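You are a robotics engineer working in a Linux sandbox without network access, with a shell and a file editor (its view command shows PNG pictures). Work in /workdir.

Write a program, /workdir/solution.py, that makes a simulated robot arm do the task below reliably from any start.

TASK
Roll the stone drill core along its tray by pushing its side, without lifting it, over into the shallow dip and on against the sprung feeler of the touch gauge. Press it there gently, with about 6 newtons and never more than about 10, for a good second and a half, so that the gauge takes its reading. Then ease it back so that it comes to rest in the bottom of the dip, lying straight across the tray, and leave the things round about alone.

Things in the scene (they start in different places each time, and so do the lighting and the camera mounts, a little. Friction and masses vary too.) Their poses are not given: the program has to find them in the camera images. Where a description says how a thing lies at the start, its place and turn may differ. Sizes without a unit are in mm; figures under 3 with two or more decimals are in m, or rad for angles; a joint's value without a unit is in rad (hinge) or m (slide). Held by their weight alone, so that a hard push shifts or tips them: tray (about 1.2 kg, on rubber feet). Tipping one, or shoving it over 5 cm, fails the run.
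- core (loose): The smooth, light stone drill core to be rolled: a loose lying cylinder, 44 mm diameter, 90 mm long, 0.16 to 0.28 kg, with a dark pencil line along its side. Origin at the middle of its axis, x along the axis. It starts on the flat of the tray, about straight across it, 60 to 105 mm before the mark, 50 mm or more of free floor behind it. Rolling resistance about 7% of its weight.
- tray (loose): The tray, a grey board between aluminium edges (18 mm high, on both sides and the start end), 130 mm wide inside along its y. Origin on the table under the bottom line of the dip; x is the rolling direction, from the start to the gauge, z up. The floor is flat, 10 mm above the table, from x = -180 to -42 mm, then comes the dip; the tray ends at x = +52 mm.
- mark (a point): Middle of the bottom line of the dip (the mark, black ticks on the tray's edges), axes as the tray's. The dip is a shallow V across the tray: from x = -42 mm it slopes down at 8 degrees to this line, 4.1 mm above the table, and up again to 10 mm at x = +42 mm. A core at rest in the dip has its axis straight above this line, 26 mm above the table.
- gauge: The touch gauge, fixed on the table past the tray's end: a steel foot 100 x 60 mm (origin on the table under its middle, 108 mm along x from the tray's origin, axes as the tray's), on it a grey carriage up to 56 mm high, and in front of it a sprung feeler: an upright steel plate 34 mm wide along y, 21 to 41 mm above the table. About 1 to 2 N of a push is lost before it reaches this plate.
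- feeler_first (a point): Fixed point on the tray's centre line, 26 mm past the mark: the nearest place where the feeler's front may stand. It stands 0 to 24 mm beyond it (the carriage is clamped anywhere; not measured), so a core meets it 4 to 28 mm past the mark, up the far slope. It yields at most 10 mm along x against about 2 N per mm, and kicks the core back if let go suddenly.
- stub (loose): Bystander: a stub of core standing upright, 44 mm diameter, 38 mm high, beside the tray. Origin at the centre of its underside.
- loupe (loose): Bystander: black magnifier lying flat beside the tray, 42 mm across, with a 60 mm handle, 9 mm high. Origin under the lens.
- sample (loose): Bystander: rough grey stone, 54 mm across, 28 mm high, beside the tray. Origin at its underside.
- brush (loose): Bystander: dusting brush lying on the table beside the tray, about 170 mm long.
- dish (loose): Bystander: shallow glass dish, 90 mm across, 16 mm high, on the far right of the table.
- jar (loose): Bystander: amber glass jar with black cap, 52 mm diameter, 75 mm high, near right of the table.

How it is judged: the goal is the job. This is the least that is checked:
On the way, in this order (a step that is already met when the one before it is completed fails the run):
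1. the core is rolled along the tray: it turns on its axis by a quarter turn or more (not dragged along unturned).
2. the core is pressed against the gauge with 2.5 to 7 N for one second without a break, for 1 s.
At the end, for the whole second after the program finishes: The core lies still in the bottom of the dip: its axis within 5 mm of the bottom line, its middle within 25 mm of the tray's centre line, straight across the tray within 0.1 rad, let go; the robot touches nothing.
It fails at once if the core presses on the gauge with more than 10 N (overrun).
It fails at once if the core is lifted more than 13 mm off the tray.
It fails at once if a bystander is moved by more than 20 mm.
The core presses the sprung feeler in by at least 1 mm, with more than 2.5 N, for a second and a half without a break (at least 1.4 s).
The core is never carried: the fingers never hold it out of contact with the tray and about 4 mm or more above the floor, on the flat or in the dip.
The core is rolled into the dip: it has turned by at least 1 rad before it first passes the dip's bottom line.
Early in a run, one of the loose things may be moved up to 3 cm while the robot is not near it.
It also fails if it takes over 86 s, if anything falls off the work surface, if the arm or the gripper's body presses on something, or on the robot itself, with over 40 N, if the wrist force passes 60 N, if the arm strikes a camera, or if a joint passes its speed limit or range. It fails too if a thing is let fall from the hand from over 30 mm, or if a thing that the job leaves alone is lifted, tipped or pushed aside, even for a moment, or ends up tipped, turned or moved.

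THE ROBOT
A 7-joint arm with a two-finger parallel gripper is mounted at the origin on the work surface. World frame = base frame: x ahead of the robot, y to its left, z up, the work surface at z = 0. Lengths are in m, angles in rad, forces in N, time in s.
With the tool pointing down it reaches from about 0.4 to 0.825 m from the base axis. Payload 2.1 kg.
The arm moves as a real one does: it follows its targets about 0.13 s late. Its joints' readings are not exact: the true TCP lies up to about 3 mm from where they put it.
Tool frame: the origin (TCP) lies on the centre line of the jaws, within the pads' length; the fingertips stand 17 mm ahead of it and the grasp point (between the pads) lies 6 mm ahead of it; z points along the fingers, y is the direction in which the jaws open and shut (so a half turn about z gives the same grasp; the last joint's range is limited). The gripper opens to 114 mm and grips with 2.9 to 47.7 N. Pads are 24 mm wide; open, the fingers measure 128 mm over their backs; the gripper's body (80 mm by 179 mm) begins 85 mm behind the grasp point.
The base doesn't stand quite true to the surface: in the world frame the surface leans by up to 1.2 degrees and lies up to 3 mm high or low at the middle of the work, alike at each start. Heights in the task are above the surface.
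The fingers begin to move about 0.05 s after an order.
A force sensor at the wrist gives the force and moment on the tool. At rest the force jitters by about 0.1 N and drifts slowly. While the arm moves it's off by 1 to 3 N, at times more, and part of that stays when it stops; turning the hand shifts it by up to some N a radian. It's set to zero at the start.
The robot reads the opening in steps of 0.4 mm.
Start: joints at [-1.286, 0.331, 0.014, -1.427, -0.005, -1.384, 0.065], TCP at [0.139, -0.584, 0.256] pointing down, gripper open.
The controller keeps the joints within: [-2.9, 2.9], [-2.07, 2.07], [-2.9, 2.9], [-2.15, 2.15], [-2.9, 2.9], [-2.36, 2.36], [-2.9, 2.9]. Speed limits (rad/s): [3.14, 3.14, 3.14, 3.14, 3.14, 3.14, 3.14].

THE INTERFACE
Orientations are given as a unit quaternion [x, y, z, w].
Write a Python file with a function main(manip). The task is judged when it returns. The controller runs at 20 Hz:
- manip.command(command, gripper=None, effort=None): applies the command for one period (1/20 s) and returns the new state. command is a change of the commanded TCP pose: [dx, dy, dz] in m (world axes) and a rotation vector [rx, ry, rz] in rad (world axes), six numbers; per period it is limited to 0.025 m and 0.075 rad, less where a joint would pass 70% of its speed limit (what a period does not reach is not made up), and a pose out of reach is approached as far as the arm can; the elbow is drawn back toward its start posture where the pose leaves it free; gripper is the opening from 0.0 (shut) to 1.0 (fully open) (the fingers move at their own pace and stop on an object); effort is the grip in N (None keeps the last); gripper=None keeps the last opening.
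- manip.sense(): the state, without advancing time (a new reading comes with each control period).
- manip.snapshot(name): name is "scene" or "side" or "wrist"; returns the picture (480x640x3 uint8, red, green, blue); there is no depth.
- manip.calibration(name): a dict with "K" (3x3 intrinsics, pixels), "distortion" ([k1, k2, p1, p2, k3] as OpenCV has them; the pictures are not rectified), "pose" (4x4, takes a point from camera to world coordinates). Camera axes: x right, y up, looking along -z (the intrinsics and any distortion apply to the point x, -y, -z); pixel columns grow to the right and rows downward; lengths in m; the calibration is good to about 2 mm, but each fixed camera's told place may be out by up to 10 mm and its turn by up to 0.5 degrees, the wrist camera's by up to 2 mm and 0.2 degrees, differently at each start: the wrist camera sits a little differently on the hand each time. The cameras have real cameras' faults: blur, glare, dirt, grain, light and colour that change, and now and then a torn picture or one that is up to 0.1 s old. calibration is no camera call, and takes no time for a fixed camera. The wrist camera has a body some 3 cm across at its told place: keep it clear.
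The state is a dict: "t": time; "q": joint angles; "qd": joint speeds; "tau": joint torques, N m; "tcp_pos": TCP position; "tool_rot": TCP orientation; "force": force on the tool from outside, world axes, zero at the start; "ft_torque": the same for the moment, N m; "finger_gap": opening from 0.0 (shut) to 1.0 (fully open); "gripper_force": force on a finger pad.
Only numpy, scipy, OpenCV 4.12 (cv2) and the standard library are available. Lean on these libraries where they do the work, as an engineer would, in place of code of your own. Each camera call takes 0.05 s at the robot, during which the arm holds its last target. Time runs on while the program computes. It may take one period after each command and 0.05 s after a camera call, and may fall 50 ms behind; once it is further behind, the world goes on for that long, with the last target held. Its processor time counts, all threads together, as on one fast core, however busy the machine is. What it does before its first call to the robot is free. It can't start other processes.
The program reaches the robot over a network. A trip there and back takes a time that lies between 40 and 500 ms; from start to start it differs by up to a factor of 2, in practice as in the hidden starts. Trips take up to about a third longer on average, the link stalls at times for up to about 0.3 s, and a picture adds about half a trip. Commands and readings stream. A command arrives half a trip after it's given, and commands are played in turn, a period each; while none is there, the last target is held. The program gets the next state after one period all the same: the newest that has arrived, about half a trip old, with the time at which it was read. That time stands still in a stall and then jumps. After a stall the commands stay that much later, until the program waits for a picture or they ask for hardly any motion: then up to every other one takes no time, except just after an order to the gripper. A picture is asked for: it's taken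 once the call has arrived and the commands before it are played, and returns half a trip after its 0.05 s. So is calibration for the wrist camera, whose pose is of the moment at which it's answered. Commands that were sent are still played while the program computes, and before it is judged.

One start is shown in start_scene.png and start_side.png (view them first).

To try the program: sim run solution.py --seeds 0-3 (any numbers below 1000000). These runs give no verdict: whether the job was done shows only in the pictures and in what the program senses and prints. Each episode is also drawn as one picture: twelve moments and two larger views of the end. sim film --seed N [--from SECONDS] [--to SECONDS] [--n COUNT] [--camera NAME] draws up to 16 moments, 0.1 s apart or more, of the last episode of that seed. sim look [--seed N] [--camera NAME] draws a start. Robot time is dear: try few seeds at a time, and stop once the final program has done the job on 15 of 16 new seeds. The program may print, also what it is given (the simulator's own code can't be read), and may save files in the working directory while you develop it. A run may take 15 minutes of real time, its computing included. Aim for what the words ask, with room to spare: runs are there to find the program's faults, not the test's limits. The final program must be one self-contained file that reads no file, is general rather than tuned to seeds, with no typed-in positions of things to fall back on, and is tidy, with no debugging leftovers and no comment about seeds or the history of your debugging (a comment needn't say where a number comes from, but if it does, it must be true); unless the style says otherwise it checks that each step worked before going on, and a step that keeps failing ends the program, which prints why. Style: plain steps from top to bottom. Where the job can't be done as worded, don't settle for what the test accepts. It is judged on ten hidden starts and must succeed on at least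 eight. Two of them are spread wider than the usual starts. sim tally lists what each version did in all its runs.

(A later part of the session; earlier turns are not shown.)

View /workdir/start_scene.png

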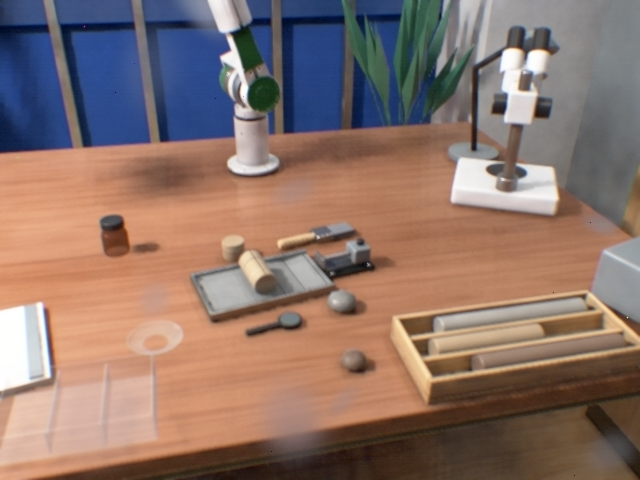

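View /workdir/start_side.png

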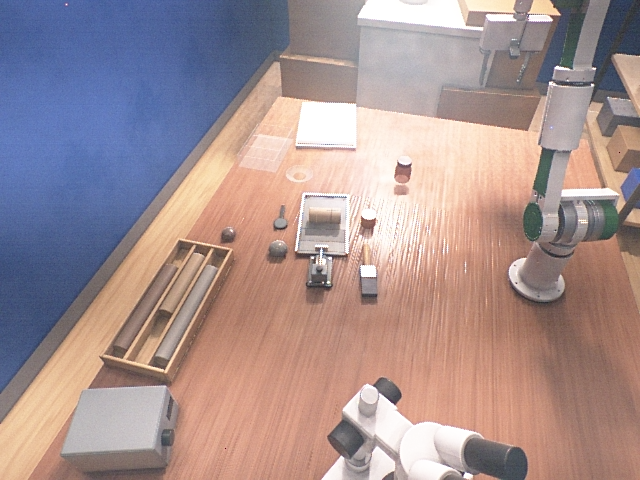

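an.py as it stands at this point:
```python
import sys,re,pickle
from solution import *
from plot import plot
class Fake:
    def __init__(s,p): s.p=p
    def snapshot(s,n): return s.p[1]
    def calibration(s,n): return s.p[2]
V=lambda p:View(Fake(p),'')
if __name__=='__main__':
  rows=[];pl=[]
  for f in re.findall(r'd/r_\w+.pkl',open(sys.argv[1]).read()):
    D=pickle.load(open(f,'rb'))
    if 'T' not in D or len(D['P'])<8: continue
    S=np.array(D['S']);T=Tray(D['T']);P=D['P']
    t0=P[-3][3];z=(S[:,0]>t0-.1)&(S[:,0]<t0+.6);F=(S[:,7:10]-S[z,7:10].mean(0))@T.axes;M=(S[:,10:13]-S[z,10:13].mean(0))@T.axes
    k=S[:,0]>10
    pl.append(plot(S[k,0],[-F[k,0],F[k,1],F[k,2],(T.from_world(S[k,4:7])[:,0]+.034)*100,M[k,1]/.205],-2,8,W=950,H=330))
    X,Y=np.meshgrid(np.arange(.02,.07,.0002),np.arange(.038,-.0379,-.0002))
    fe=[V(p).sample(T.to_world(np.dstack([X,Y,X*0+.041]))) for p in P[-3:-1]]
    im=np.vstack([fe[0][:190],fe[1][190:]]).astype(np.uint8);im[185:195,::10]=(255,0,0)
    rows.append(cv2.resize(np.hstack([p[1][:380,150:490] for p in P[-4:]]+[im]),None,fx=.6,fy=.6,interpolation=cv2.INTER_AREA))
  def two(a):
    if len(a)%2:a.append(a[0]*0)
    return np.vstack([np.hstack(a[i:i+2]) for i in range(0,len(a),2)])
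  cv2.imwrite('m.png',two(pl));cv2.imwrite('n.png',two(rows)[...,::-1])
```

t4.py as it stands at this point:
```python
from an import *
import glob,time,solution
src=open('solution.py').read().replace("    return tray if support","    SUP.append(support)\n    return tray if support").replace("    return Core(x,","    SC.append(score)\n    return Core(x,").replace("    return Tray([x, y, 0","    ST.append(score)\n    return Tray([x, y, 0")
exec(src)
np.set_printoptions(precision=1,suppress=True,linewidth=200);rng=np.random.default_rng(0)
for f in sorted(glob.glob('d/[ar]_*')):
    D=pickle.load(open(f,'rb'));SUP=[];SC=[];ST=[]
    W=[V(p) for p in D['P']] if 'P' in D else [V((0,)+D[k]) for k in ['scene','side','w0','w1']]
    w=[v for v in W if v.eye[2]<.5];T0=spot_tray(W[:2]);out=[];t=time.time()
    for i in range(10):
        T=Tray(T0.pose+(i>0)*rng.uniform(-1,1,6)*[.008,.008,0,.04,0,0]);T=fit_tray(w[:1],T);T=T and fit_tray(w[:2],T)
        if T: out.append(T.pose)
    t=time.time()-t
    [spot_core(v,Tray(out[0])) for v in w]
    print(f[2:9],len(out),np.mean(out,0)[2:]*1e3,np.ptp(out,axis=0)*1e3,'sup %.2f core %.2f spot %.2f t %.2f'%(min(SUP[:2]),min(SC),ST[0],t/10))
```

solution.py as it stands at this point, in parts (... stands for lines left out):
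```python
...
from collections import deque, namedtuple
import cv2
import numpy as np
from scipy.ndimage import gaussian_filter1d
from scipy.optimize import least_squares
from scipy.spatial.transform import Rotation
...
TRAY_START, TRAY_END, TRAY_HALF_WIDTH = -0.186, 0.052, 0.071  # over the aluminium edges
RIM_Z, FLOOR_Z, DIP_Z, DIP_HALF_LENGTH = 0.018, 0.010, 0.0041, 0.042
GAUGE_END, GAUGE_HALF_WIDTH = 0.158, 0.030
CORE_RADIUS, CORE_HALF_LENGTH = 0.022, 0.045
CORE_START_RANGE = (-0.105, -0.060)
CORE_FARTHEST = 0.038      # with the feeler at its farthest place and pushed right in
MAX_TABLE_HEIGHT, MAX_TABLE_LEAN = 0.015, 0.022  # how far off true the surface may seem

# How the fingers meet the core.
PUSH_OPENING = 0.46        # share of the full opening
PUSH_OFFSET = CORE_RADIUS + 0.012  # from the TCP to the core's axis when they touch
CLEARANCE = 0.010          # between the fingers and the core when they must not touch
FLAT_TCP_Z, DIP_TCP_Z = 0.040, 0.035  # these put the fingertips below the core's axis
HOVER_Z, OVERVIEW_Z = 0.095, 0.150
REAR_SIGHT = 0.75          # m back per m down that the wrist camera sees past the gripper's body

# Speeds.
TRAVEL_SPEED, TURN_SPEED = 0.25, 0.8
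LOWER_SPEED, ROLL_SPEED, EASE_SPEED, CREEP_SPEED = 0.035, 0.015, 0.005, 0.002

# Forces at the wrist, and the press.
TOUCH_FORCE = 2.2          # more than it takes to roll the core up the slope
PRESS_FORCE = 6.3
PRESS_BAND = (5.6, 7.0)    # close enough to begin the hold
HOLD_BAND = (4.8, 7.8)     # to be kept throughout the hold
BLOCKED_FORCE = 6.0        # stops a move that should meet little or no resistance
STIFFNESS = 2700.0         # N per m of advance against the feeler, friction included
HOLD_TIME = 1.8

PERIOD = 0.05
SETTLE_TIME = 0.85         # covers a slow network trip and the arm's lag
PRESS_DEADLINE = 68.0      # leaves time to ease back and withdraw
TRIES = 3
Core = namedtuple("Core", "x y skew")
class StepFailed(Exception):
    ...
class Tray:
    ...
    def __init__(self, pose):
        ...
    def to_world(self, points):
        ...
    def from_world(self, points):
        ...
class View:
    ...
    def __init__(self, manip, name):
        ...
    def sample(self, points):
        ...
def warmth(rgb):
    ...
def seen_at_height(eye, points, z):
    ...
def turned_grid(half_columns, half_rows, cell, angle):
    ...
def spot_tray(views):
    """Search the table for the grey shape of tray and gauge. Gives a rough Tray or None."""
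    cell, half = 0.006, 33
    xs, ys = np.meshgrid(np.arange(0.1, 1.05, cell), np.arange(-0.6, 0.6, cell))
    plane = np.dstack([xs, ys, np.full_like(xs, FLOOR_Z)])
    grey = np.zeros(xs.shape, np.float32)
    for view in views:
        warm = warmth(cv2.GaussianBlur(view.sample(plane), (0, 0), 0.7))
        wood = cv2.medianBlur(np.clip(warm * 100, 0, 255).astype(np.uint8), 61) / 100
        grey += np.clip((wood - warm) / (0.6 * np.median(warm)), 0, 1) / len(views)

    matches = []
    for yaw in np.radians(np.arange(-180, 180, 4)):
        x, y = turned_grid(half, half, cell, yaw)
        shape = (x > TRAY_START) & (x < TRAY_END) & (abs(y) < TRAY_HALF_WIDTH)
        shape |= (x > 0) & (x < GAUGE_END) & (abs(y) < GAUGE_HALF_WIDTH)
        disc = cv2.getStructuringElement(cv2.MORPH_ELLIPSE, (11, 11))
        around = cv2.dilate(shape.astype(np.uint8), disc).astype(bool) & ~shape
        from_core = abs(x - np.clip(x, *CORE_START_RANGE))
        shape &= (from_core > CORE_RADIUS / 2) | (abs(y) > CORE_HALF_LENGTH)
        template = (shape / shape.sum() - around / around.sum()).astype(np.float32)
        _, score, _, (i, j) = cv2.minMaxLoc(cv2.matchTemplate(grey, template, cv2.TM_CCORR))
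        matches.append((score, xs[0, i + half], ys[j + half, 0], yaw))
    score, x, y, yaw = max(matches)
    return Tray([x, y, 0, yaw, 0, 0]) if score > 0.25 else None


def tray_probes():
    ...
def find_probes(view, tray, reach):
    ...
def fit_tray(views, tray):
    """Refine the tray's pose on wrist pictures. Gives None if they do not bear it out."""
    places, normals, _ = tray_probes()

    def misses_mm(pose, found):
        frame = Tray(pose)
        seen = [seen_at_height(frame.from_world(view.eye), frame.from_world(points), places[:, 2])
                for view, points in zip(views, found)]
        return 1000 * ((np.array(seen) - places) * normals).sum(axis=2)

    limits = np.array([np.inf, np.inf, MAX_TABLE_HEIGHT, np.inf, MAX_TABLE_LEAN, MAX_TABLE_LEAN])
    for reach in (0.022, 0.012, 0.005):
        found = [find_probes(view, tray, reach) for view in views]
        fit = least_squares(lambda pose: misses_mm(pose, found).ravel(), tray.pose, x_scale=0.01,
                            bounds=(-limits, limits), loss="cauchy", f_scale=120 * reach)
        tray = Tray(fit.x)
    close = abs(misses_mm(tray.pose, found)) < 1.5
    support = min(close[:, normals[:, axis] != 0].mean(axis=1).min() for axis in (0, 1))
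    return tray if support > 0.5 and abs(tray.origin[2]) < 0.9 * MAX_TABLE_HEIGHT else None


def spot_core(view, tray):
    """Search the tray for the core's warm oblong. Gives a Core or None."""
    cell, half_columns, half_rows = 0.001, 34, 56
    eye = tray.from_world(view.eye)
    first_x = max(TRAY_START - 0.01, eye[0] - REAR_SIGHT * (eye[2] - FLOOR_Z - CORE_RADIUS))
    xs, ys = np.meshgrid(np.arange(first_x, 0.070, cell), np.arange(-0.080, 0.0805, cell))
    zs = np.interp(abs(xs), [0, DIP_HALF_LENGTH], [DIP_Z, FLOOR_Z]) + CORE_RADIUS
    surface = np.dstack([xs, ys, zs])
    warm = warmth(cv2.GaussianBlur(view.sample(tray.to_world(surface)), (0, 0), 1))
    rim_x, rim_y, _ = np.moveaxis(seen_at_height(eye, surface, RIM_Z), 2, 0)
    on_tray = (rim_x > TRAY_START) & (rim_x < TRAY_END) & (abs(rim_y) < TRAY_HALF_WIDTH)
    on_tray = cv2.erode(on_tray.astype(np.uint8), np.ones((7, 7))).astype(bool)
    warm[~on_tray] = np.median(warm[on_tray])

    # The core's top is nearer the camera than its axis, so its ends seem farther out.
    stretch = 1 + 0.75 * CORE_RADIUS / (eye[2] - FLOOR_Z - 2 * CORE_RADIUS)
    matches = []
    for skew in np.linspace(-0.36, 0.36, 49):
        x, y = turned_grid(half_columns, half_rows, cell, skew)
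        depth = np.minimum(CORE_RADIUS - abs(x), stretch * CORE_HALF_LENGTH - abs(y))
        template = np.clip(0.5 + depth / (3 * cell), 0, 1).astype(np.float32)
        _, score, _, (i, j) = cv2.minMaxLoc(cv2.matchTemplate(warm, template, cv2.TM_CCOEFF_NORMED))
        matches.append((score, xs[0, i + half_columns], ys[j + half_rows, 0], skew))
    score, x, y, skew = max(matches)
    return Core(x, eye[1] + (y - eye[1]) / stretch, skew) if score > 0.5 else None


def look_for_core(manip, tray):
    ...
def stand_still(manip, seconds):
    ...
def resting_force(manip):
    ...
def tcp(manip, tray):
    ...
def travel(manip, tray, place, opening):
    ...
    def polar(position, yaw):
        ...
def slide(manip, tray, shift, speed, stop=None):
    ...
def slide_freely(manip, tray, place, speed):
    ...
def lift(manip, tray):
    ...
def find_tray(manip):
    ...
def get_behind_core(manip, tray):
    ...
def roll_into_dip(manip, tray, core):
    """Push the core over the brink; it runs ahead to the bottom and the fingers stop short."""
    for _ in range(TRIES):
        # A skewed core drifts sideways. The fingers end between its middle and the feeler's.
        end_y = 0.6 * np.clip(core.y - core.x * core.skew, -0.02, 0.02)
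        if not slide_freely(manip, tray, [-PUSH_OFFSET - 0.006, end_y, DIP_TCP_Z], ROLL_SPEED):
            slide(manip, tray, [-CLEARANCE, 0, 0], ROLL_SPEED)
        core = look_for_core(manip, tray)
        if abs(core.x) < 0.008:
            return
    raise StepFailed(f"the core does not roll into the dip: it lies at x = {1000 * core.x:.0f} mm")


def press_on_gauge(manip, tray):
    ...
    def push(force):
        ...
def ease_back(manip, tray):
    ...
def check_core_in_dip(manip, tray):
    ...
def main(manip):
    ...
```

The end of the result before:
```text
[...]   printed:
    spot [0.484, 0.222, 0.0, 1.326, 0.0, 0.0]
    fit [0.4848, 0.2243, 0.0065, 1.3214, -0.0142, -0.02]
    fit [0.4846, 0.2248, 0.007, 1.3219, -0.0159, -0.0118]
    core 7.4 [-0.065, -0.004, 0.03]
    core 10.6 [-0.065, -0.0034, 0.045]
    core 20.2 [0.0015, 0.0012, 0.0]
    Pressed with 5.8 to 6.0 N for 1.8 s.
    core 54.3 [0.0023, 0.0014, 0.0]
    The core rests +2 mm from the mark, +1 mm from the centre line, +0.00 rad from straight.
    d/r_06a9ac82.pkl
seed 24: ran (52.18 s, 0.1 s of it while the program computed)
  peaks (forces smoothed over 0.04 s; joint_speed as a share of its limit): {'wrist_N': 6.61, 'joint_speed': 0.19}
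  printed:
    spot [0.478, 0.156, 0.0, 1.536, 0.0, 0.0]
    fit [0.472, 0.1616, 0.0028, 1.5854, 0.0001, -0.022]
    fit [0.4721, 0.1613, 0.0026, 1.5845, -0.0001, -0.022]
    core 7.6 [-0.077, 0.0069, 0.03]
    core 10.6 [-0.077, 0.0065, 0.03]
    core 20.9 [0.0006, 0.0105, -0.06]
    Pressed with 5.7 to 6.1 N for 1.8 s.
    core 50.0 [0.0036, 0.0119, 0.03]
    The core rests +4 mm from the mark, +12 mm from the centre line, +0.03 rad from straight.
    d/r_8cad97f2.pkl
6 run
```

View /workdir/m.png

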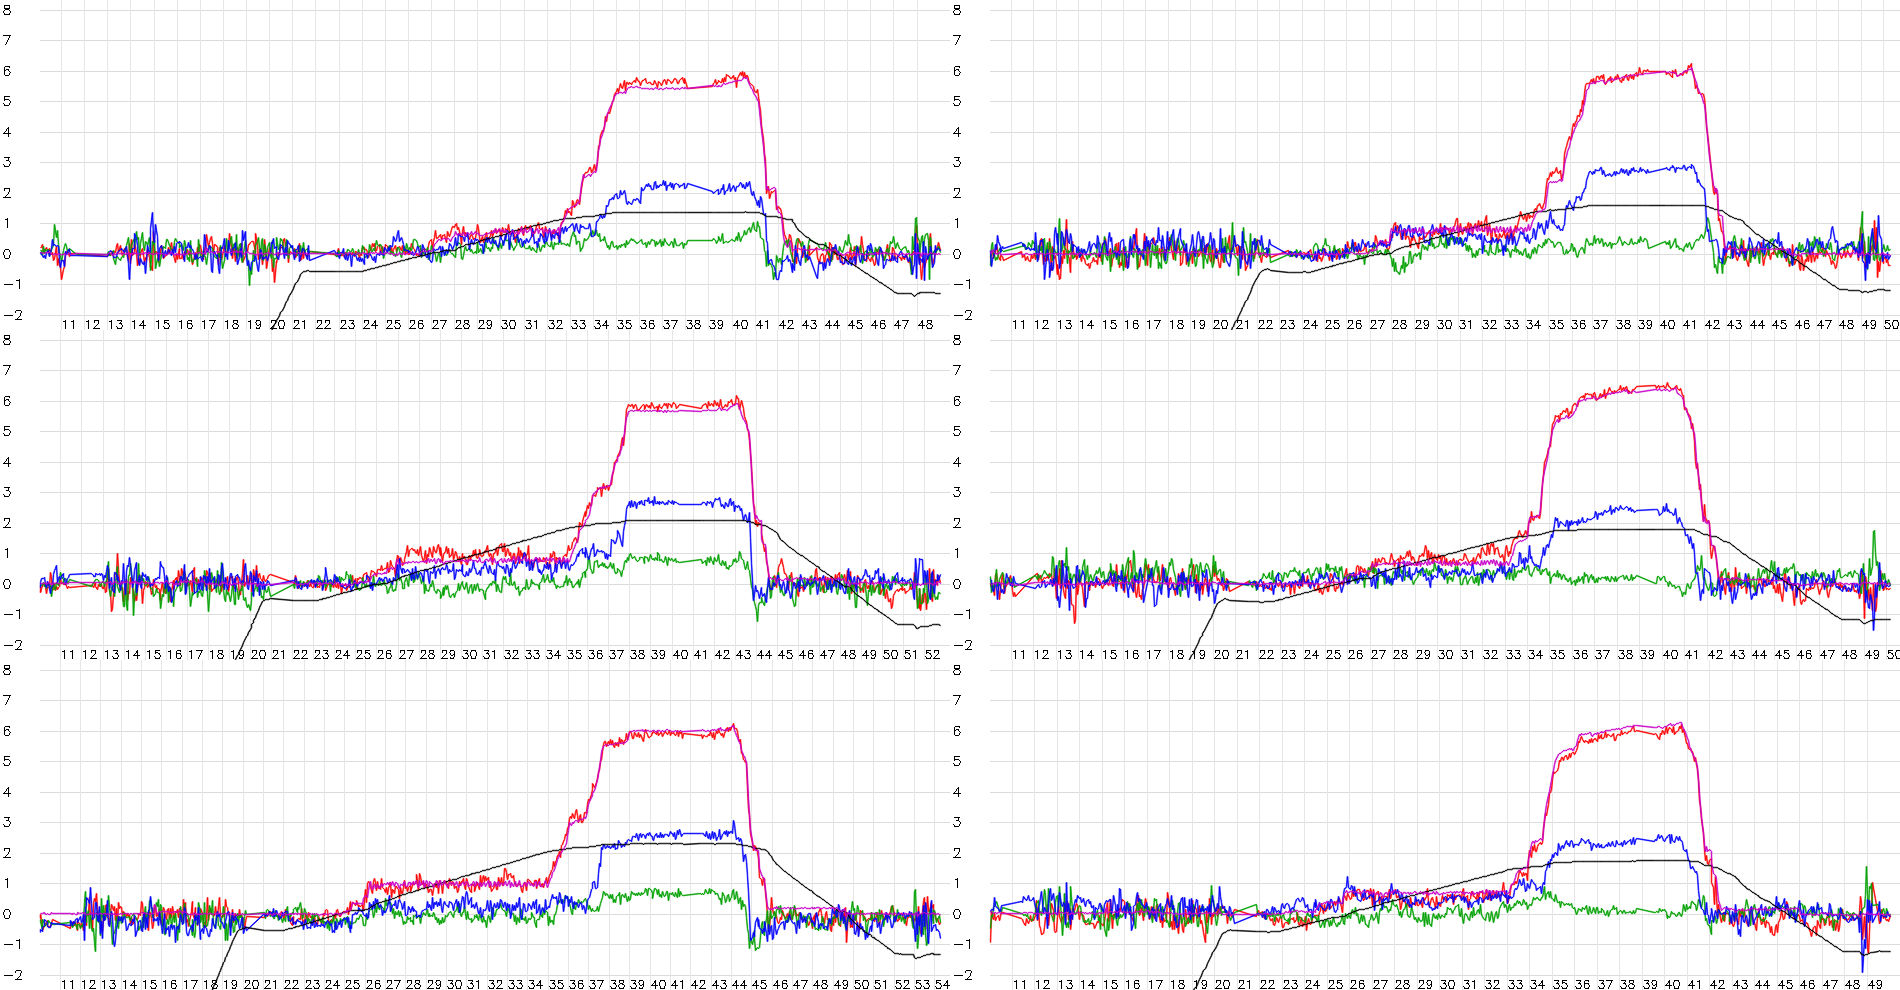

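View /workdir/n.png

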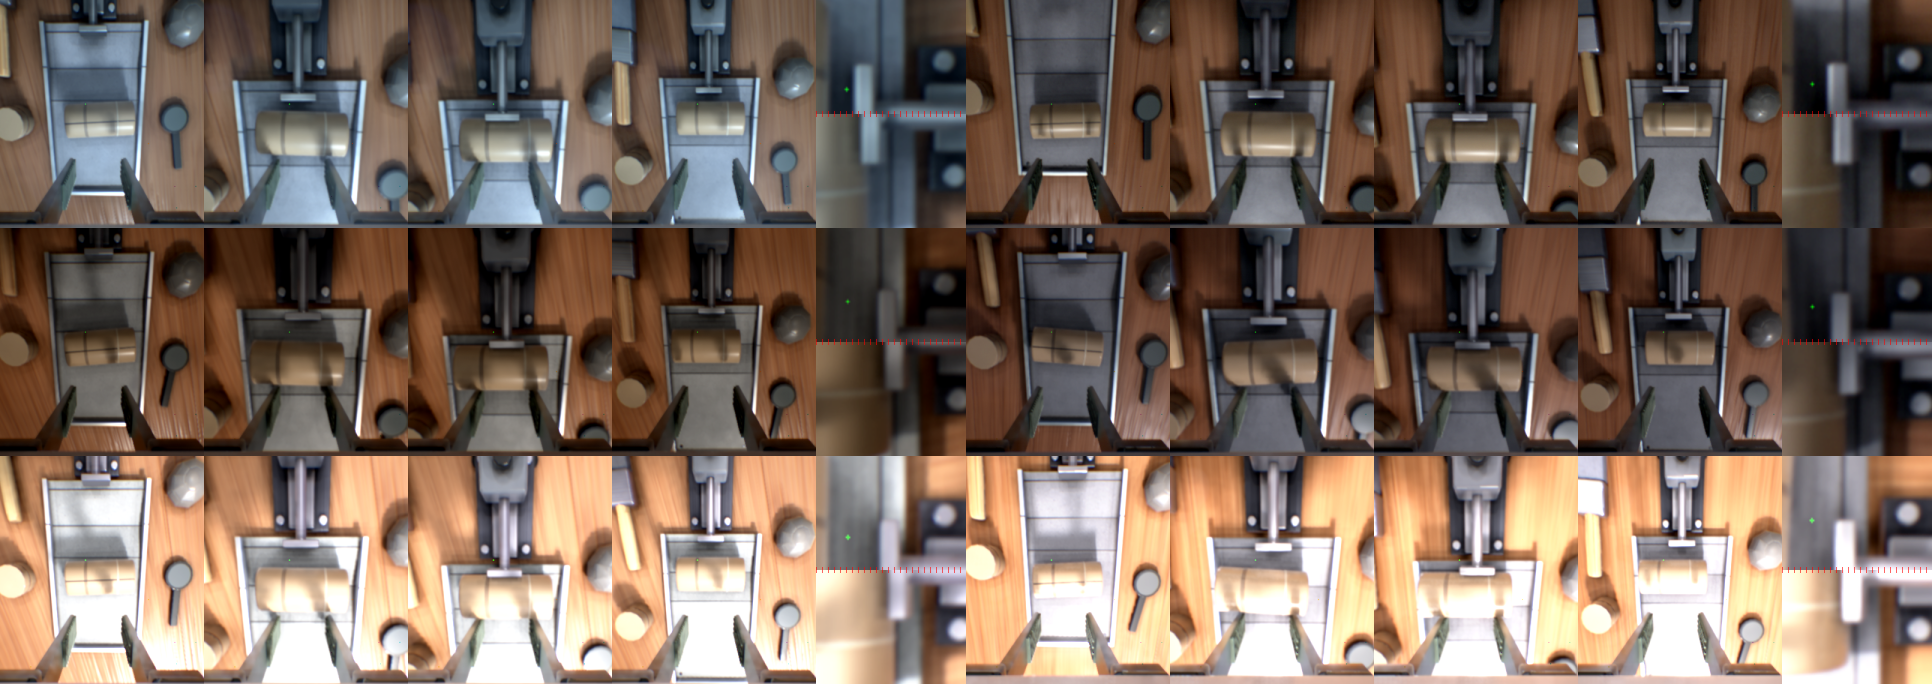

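```bash
cd /workdir; cat > t6.py <<'E'
from an import *
src=open('solution.py').read().replace("    return tray if support","    SUP.append(support)\n    return tray if support").replace("    return Core(x,","    SC.append(score)\n    return Core(x,").replace("    return Tray([x, y, 0","    ST.append(score)\n    return Tray([x, y, 0")
exec(src)
np.set_printoptions(precision=2,suppress=True,linewidth=200);R=[]
for f in ['8cad97f2','06a9ac82','ab5f22e3']:
    D=pickle.load(open(f'd/r_{f}.pkl','rb'));row=[]
    for g in (1,1.15,1.3,1.5):
        SUP=[];SC=[];ST=[];P=[(p[0],np.clip(p[1]*float(g),0,255),p[2]) for p in D['P']];W=[V(p) for p in P]
        T=spot_tray(W[:2]);T=T and fit_tray(W[2:3],T);T=T and fit_tray(W[2:4],T)
        c=[spot_core(W[i],Tray(D['T'])) for i in (4,5,6,8)]
        print(f,g,T and (T.pose-D['T'])*1e3,np.array(ST),np.array(SUP),np.array(SC),np.array([a.x*1e3 if a else np.nan for a in c]))
        row.append(P[5][1][:380,150:490])
    X,Y=np.meshgrid(np.linspace(-.06,.06,300),np.linspace(.076,-.076,380));im=V(D['P'][-1]).sample(Tray(D['T']).to_world(np.dstack([X,Y,X*0+.026])));im[::4,[95,150,205]]=(255,0,0)
    R.append(np.hstack(row+[im]))
cv2.imwrite('m.png',np.vstack(R)[...,::-1].astype('uint8'))
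E
python3 t6.py
```

View /workdir/m.png

```text
8cad97f2 1 [0. 0. 0. 0. 0. 0.] [0.64] [1. 1.] [0.66 0.68 0.66 0.63] [-77.   -77.     0.59   3.65]
8cad97f2 1.15 [-0.   -0.    0.42 -0.53 -2.8   7.94] [0.64] [0.87 0.87] [0.57 0.6  0.57 0.55] [-77.   -77.     0.59   3.65]
8cad97f2 1.3 [ 0.02 -0.03  0.94 -1.81 -9.85 15.33] [0.65] [0.52 0.65] [0.5  0.53 0.48 0.5 ] [ nan -76.  nan  nan]
8cad97f2 1.5 None [0.67] [0.19] [0.47 0.48 0.38 0.45] [nan nan nan nan]
06a9ac82 1 [0. 0. 0. 0. 0. 0.] [0.6] [1.   0.87] [0.77 0.78 0.72 0.72] [-65.   -65.     1.47   2.29]
06a9ac82 1.15 [ 0.03 -0.01  0.29 -0.75  0.02 -0.61] [0.6] [0.97 0.87] [0.66 0.67 0.63 0.6 ] [-63.   -64.     1.47   3.29]
06a9ac82 1.3 [-0.04 -0.02  0.35 -1.3  -0.57 11.2 ] [0.59] [0.93 0.9 ] [0.58 0.59 0.57 0.53] [-63.   -63.     2.47   9.29]
06a9ac82 1.5 [-0.08  0.12  0.47 -1.35 -0.21  7.54] [0.58] [0.52 0.52] [0.51 0.52 0.49 0.47] [-63. -63.  nan  nan]
ab5f22e3 1 [ 0.02  0.05  0.35  0.46 -1.27  1.03] [0.55] [0.93 0.9 ] [0.87 0.88 0.79 0.94] [-76.   -75.    -0.71  -0.34]
ab5f22e3 1.15 [ 0.04  0.01  0.26 -0.91  2.94  2.41] [0.55] [0.97 0.9 ] [0.86 0.87 0.79 0.9 ] [-75.   -75.    -0.71  -0.34]
ab5f22e3 1.3 [-0.   -0.01  0.23 -1.82  7.63 -0.87] [0.55] [0.97 0.9 ] [0.78 0.8  0.76 0.83] [-75.   -75.    -0.71  -0.34]
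ab5f22e3 1.5 [ -0.05  -0.04   0.34  -2.51  10.28 -12.05] [0.56] [0.97 0.9 ] [0.62 0.63 0.68 0.77] [-75.   -75.    -0.71   1.66]
```

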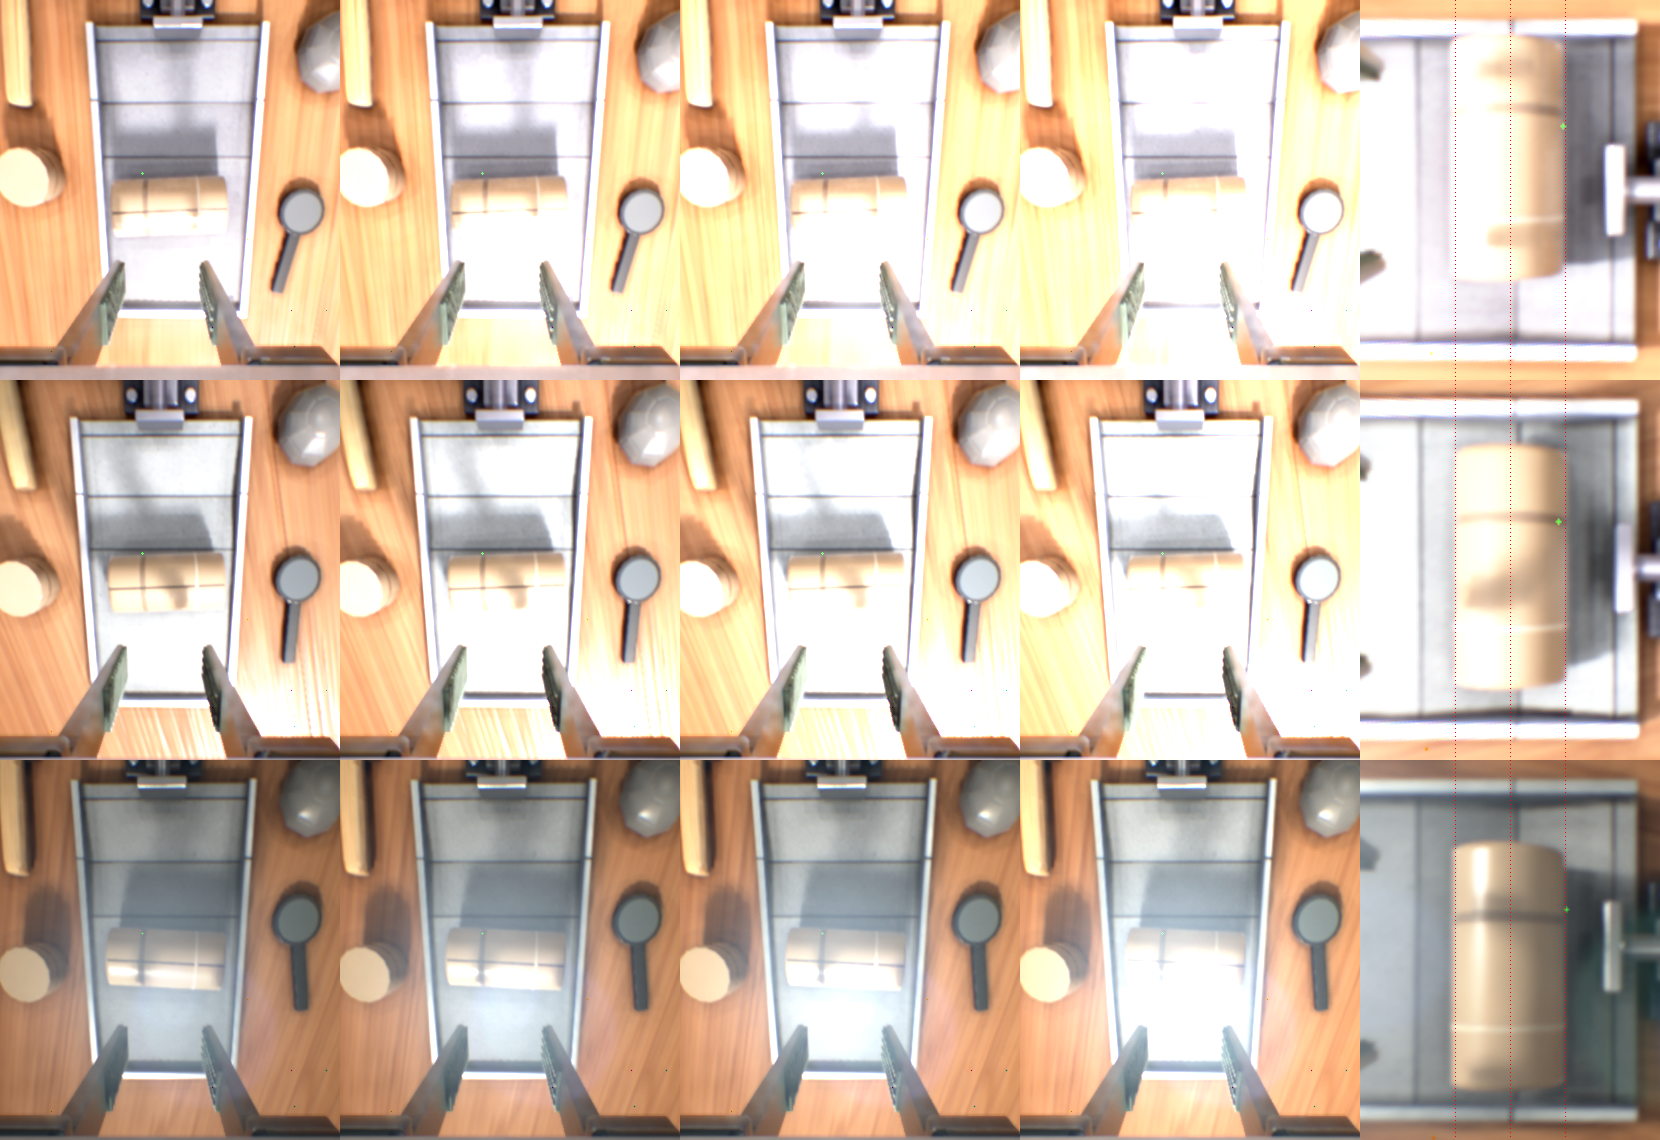

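```bash
cd /workdir; python3 - <<'E'
s=open('solution.py').read()
def rep(a,b):
    global s
    assert s.count(a)==1,a
    s=s.replace(a,b)
rep("skew) if score > 0.5 else","skew) if score > 0.35 else")
rep("if abs(core.x) < 0.008:","if abs(core.x) < CLEARANCE:")
rep("CLEARANCE = 0.010 ","CLEARANCE = 0.012 ")
rep("PRESS_BAND = (5.6, 7.0)","PRESS_BAND = (5.7, 7.0)")
open('solution.py','w').write(s)
E
python3 t6.py; sim run solution.py --seeds 100-107
```

```text
8cad97f2 1 [0. 0. 0. 0. 0. 0.] [0.64] [1. 1.] [0.66 0.68 0.66 0.63] [-77.   -77.     0.59   3.65]
8cad97f2 1.15 [-0.   -0.    0.42 -0.53 -2.8   7.94] [0.64] [0.87 0.87] [0.57 0.6  0.57 0.55] [-77.   -77.     0.59   3.65]
8cad97f2 1.3 [ 0.02 -0.03  0.94 -1.81 -9.85 15.33] [0.65] [0.52 0.65] [0.5  0.53 0.48 0.5 ] [-77.   -76.     1.59   3.65]
8cad97f2 1.5 None [0.67] [0.19] [0.47 0.48 0.38 0.45] [ -2.   -76.     8.59   3.65]
06a9ac82 1 [0. 0. 0. 0. 0. 0.] [0.6] [1.   0.87] [0.77 0.78 0.72 0.72] [-65.   -65.     1.47   2.29]
06a9ac82 1.15 [ 0.03 -0.01  0.29 -0.75  0.02 -0.61] [0.6] [0.97 0.87] [0.66 0.67 0.63 0.6 ] [-63.   -64.     1.47   3.29]
06a9ac82 1.3 [-0.04 -0.02  0.35 -1.3  -0.57 11.2 ] [0.59] [0.93 0.9 ] [0.58 0.59 0.57 0.53] [-63.   -63.     2.47   9.29]
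06a9ac82 1.5 [-0.08  0.12  0.47 -1.35 -0.21  7.54] [0.58] [0.52 0.52] [0.51 0.52 0.49 0.47] [-63.   -63.     2.47   9.29]
ab5f22e3 1 [ 0.02  0.05  0.35  0.46 -1.27  1.03] [0.55] [0.93 0.9 ] [0.87 0.88 0.79 0.94] [-76.   -75.    -0.71  -0.34]
ab5f22e3 1.15 [ 0.04  0.01  0.26 -0.91  2.94  2.41] [0.55] [0.97 0.9 ] [0.86 0.87 0.79 0.9 ] [-75.   -75.    -0.71  -0.34]
ab5f22e3 1.3 [-0.   -0.01  0.23 -1.82  7.63 -0.87] [0.55] [0.97 0.9 ] [0.78 0.8  0.76 0.83] [-75.   -75.    -0.71  -0.34]
ab5f22e3 1.5 [ -0.05  -0.04   0.34  -2.51  10.28 -12.05] [0.56] [0.97 0.9 ] [0.62 0.63 0.68 0.77] [-75.   -75.    -0.71   1.66]
seed 100: ran (60.78 s, 0.21 s of it while the program computed)
  peaks (forces smoothed over 0.04 s; joint_speed as a share of its limit): {'wrist_N': 6.28, 'joint_speed': 0.18}
  printed:
    Pressed with 5.7 to 5.8 N for 1.8 s.
    The core rests +1 mm from the mark, +9 mm from the centre line, +0.00 rad from straight.
seed 101: ran (51.24 s, 0.22 s of it while the program computed)
  peaks (forces smoothed over 0.04 s; joint_speed as a share of its limit): {'wrist_N': 6.55, 'joint_speed': 0.25}
  printed:
    Pressed with 6.1 to 6.2 N for 1.8 s.
    The core rests +0 mm from the mark, +15 mm from the centre line, +0.00 rad from straight.
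seed 102: ran (57.03 s, 0.21 s of it while the program computed)
  peaks (forces smoothed over 0.04 s; joint_speed as a share of its limit): {'wrist_N': 6.74, 'joint_speed': 0.23}
  printed:
    Pressed with 5.9 to 6.5 N for 1.8 s.
    The core rests -1 mm from the mark, +15 mm from the centre line, +0.00 rad from straight.
seed 103: ran (64.15 s, 0.12 s of it while the program computed)
  peaks (forces smoothed over 0.04 s; joint_speed as a share of its limit): {'wrist_N': 6.14, 'joint_speed': 0.23}
  printed:
    Pressed with 5.8 to 6.0 N for 1.8 s.
    The core rests -1 mm from the mark, +1 mm from the centre line, +0.00 rad from straight.
seed 104: ran (51.42 s, 0.17 s of it while the program computed)
  peaks (forces smoothed over 0.04 s; joint_speed as a share of its limit): {'wrist_N': 6.58, 'joint_speed': 0.19}
  printed:
    Pressed with 5.9 to 6.0 N for 1.8 s.
    The core rests +2 mm from the mark, +8 mm from the centre line, +0.00 rad from straight.
seed 105: ran (52.88 s, 0.27 s of it while the program computed)
  peaks (forces smoothed over 0.04 s; joint_speed as a share of its limit): {'wrist_N': 6.53, 'joint_speed': 0.19}
  printed:
    Pressed with 5.8 to 6.1 N for 1.8 s.
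    The core rests +1 mm from the mark, +9 mm from the centre line, +0.00 rad from straight.
seed 106: ran (66.89 s, 0.06 s of it while the program computed)
  peaks (forces smoothed over 0.04 s; joint_speed as a share of its limit): {'wrist_N': 6.81, 'joint_speed': 0.22}
  printed:
    Pressed with 6.0 to 6.2 N for 1.8 s.
    The core rests +1 mm from the mark, -7 mm from the centre line, +0.00 rad from straight.
seed 107: ran (52.78 s, 0.05 s of it while the program computed)
  peaks (forces smoothed over 0.04 s; joint_speed as a share of its limit): {'wrist_N': 6.83, 'joint_speed': 0.16}
  printed:
    Pressed with 6.0 to 6.2 N for 1.8 s.
    The core rests +0 mm from the mark, +1 mm from the centre line, +0.00 rad from straight.
seed 100 drawn, picture: /workdir/pics/film_26_100.png
seed 101 drawn, picture: /workdir/pics/film_26_101.png
seed 102 drawn, picture: /workdir/pics/film_26_102.png
seed 103 drawn, picture: /workdir/pics/film_26_103.png
seed 104 drawn, picture: /workdir/pics/film_26_104.png
seed 105 drawn, picture: /workdir/pics/film_26_105.png
seed 106 drawn, picture: /workdir/pics/film_26_106.png
seed 107 drawn, picture: /workdir/pics/film_26_107.png
8 run
```

```bash
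cd /workdir; sim run solution.py --seeds 108-115
```

View /workdir/pics/film_26_102.png

```text
seed 108: ran (50.32 s, 0.11 s of it while the program computed)
  peaks (forces smoothed over 0.04 s; joint_speed as a share of its limit): {'wrist_N': 6.1, 'joint_speed': 0.21}
  printed:
    Pressed with 5.7 to 5.9 N for 1.8 s.
    The core rests +0 mm from the mark, -1 mm from the centre line, +0.00 rad from straight.
seed 109: ran (54.12 s, 0.17 s of it while the program computed)
  peaks (forces smoothed over 0.04 s; joint_speed as a share of its limit): {'wrist_N': 6.59, 'joint_speed': 0.2}
  printed:
    Pressed with 5.8 to 6.1 N for 1.8 s.
    The core rests +0 mm from the mark, -4 mm from the centre line, +0.00 rad from straight.
seed 110: ran (47.02 s, 0.13 s of it while the program computed)
  peaks (forces smoothed over 0.04 s; joint_speed as a share of its limit): {'wrist_N': 6.37, 'joint_speed': 0.18}
  printed:
    Pressed with 5.8 to 5.9 N for 1.8 s.
    The core rests -0 mm from the mark, -14 mm from the centre line, +0.00 rad from straight.
seed 111: ran (61.51 s, 0.23 s of it while the program computed)
  peaks (forces smoothed over 0.04 s; joint_speed as a share of its limit): {'wrist_N': 6.48, 'joint_speed': 0.2}
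  printed:
    Pressed with 6.0 to 6.3 N for 1.8 s.
    The core rests +1 mm from the mark, -5 mm from the centre line, +0.00 rad from straight.
seed 112: ran (46.68 s, 0.26 s of it while the program computed)
  peaks (forces smoothed over 0.04 s; joint_speed as a share of its limit): {'wrist_N': 6.36, 'joint_speed': 0.18}
  printed:
    Pressed with 5.8 to 6.0 N for 1.8 s.
    The core rests -1 mm from the mark, +2 mm from the centre line, +0.00 rad from straight.
seed 113: ran (50.81 s, 0.2 s of it while the program computed)
  peaks (forces smoothed over 0.04 s; joint_speed as a share of its limit): {'wrist_N': 7.04, 'joint_speed': 0.24}
  printed:
    Pressed with 6.3 to 6.7 N for 1.8 s.
    The core rests -2 mm from the mark, -6 mm from the centre line, +0.00 rad from straight.
seed 114: ran (56.38 s, 0.24 s of it while the program computed)
  peaks (forces smoothed over 0.04 s; joint_speed as a share of its limit): {'wrist_N': 6.53, 'joint_speed': 0.23}
  printed:
    Pressed with 5.9 to 6.0 N for 1.8 s.
    The core rests +1 mm from the mark, +7 mm from the centre line, +0.00 rad from straight.
seed 115: ran (49.43 s, 0.23 s of it while the program computed)
  peaks (forces smoothed over 0.04 s; joint_speed as a share of its limit): {'wrist_N': 6.64, 'joint_speed': 0.23}
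  printed:
    Pressed with 6.1 to 6.2 N for 1.8 s.
    The core rests -0 mm from the mark, -2 mm from the centre line, +0.00 rad from straight.
seed 108 drawn, picture: /workdir/pics/film_34_108.png
seed 109 drawn, picture: /workdir/pics/film_34_109.png
seed 110 drawn, picture: /workdir/pics/film_34_110.png
seed 111 drawn, picture: /workdir/pics/film_34_111.png
seed 112 drawn, picture: /workdir/pics/film_34_112.png
seed 113 drawn, picture: /workdir/pics/film_34_113.png
seed 114 drawn, picture: /workdir/pics/film_34_114.png
seed 115 drawn, picture: /workdir/pics/film_34_115.png
8 run
```

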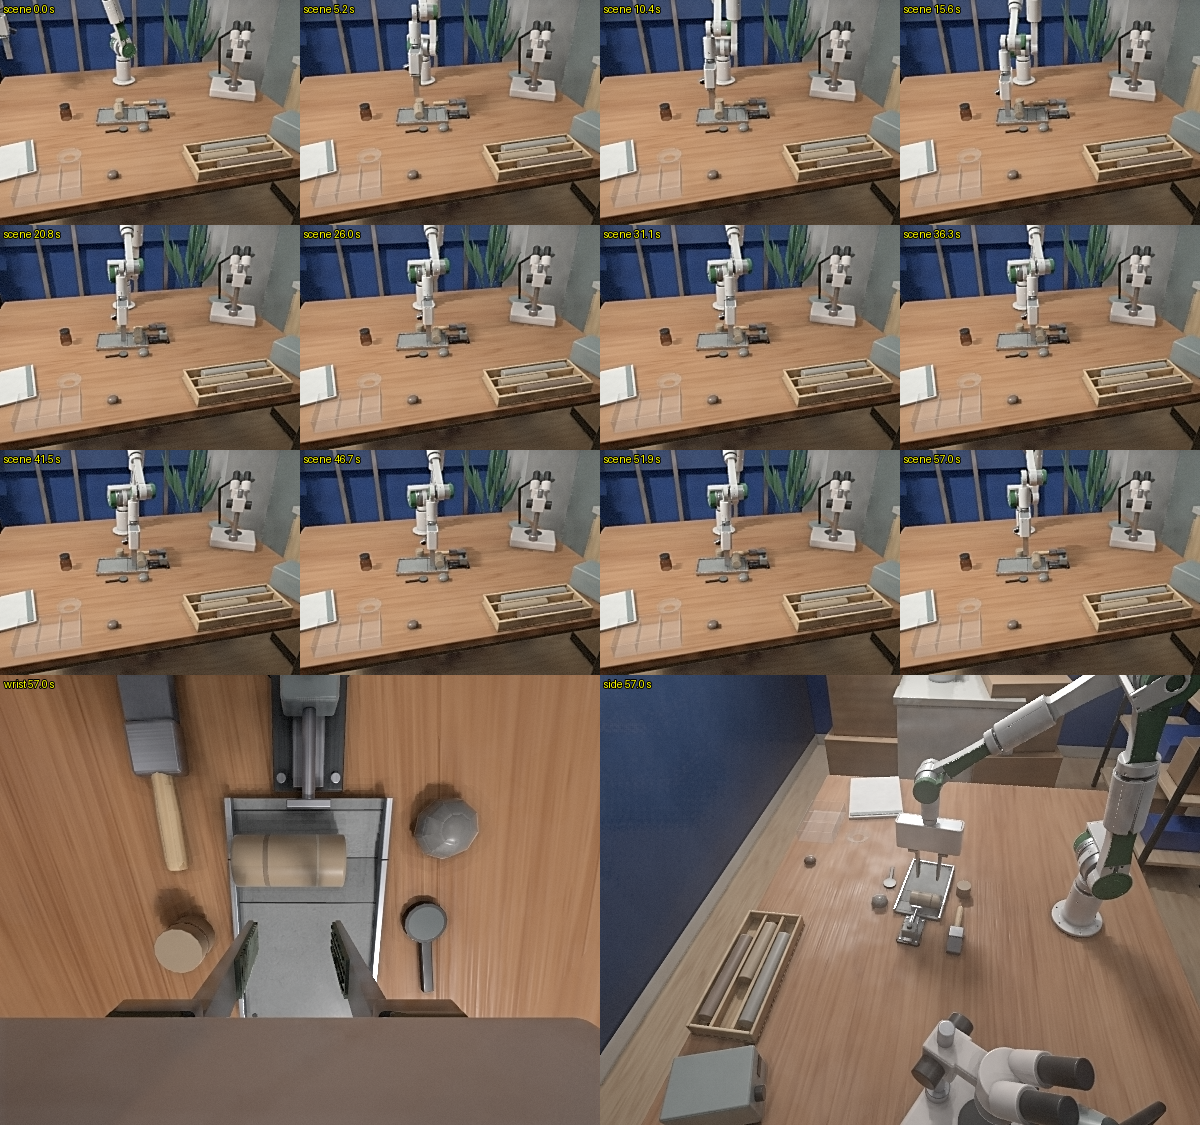

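```bash
cd /workdir; python3 -c "
import cv2,numpy as np,glob
I=[cv2.imread(glob.glob(f'pics/film_*_{s}.png')[0])[675:1020,80:520] for s in range(100,116)]
cv2.imwrite('m.png',np.vstack([np.hstack(I[i:i+4]) for i in range(0,16,4)]))"; f=$(sim film --seed 112 --from 14.5 --to 20.5 --n 16 --camera wrist | grep -o '/workdir.*png'); cp $f n.png; sim tally | tail -20; awk 'length>100' solution.py
```

View /workdir/m.png

View /workdir/n.png

```text
version 1, p0.py: 1 runs, on seeds 0; peak wrist force 0 N, highest fall 0 mm, largest shift of a thing to be left alone 0 mm
version 2, p1.py: 3 runs, on seeds 1-2,4; peak wrist force 2 N, highest fall 0 mm, largest shift of a thing to be left alone 0 mm
version 3, p2.py: 2 runs, on seeds 1,4; peak wrist force 6 N, highest fall 0 mm, largest shift of a thing to be left alone 0 mm
version 4, dev.py: 6 runs, on seeds 2-3,5-8; peak wrist force 7 N, highest fall 0 mm, largest shift of a thing to be left alone 0 mm
version 5, dev.py: 6 runs, on seeds 7,20-24; peak wrist force 7 N, highest fall 0 mm, largest shift of a thing to be left alone 0 mm
version 6, solution.py as it stands: 16 runs, on seeds 100-115; peak wrist force 7 N, highest fall 0 mm, largest shift of a thing to be left alone 0 mm
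```

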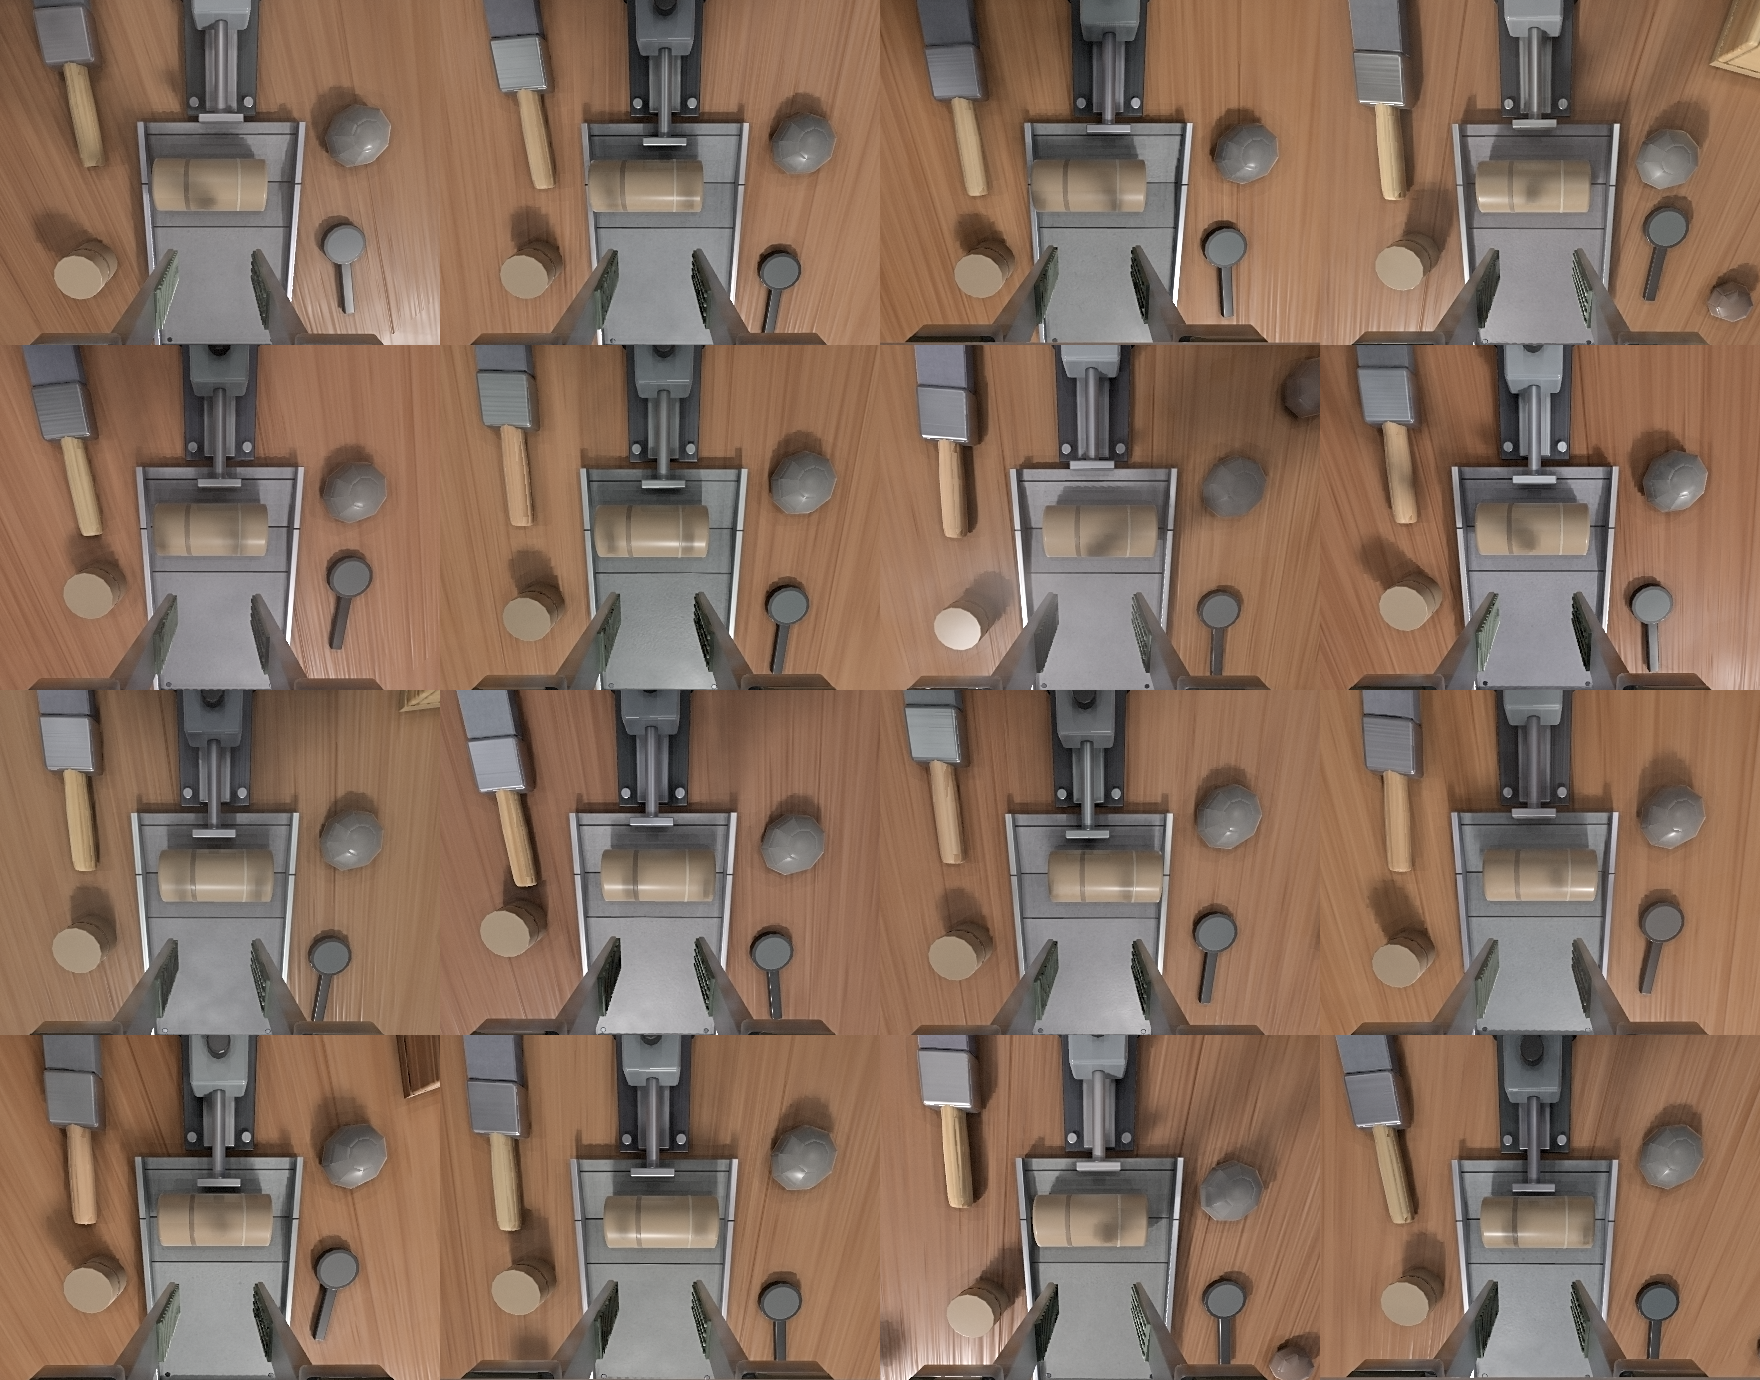

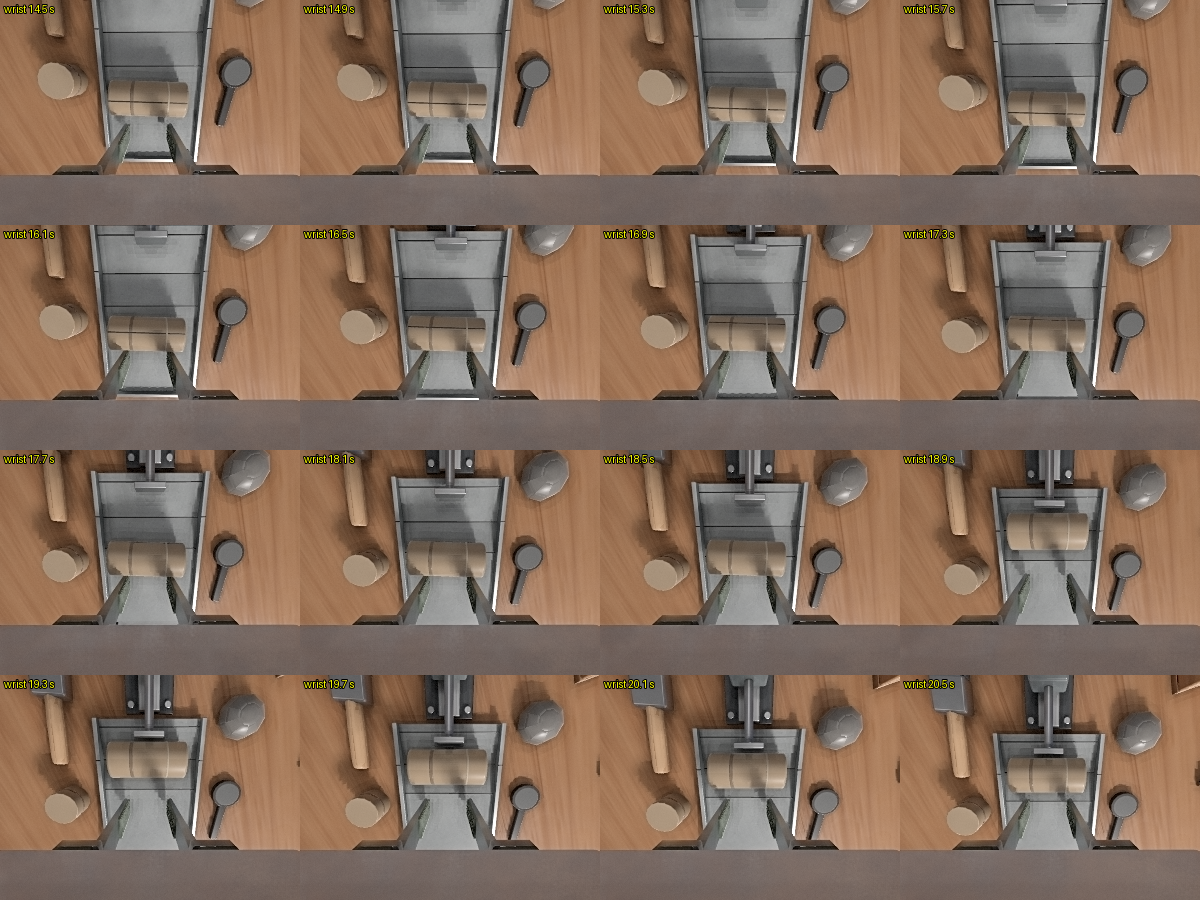

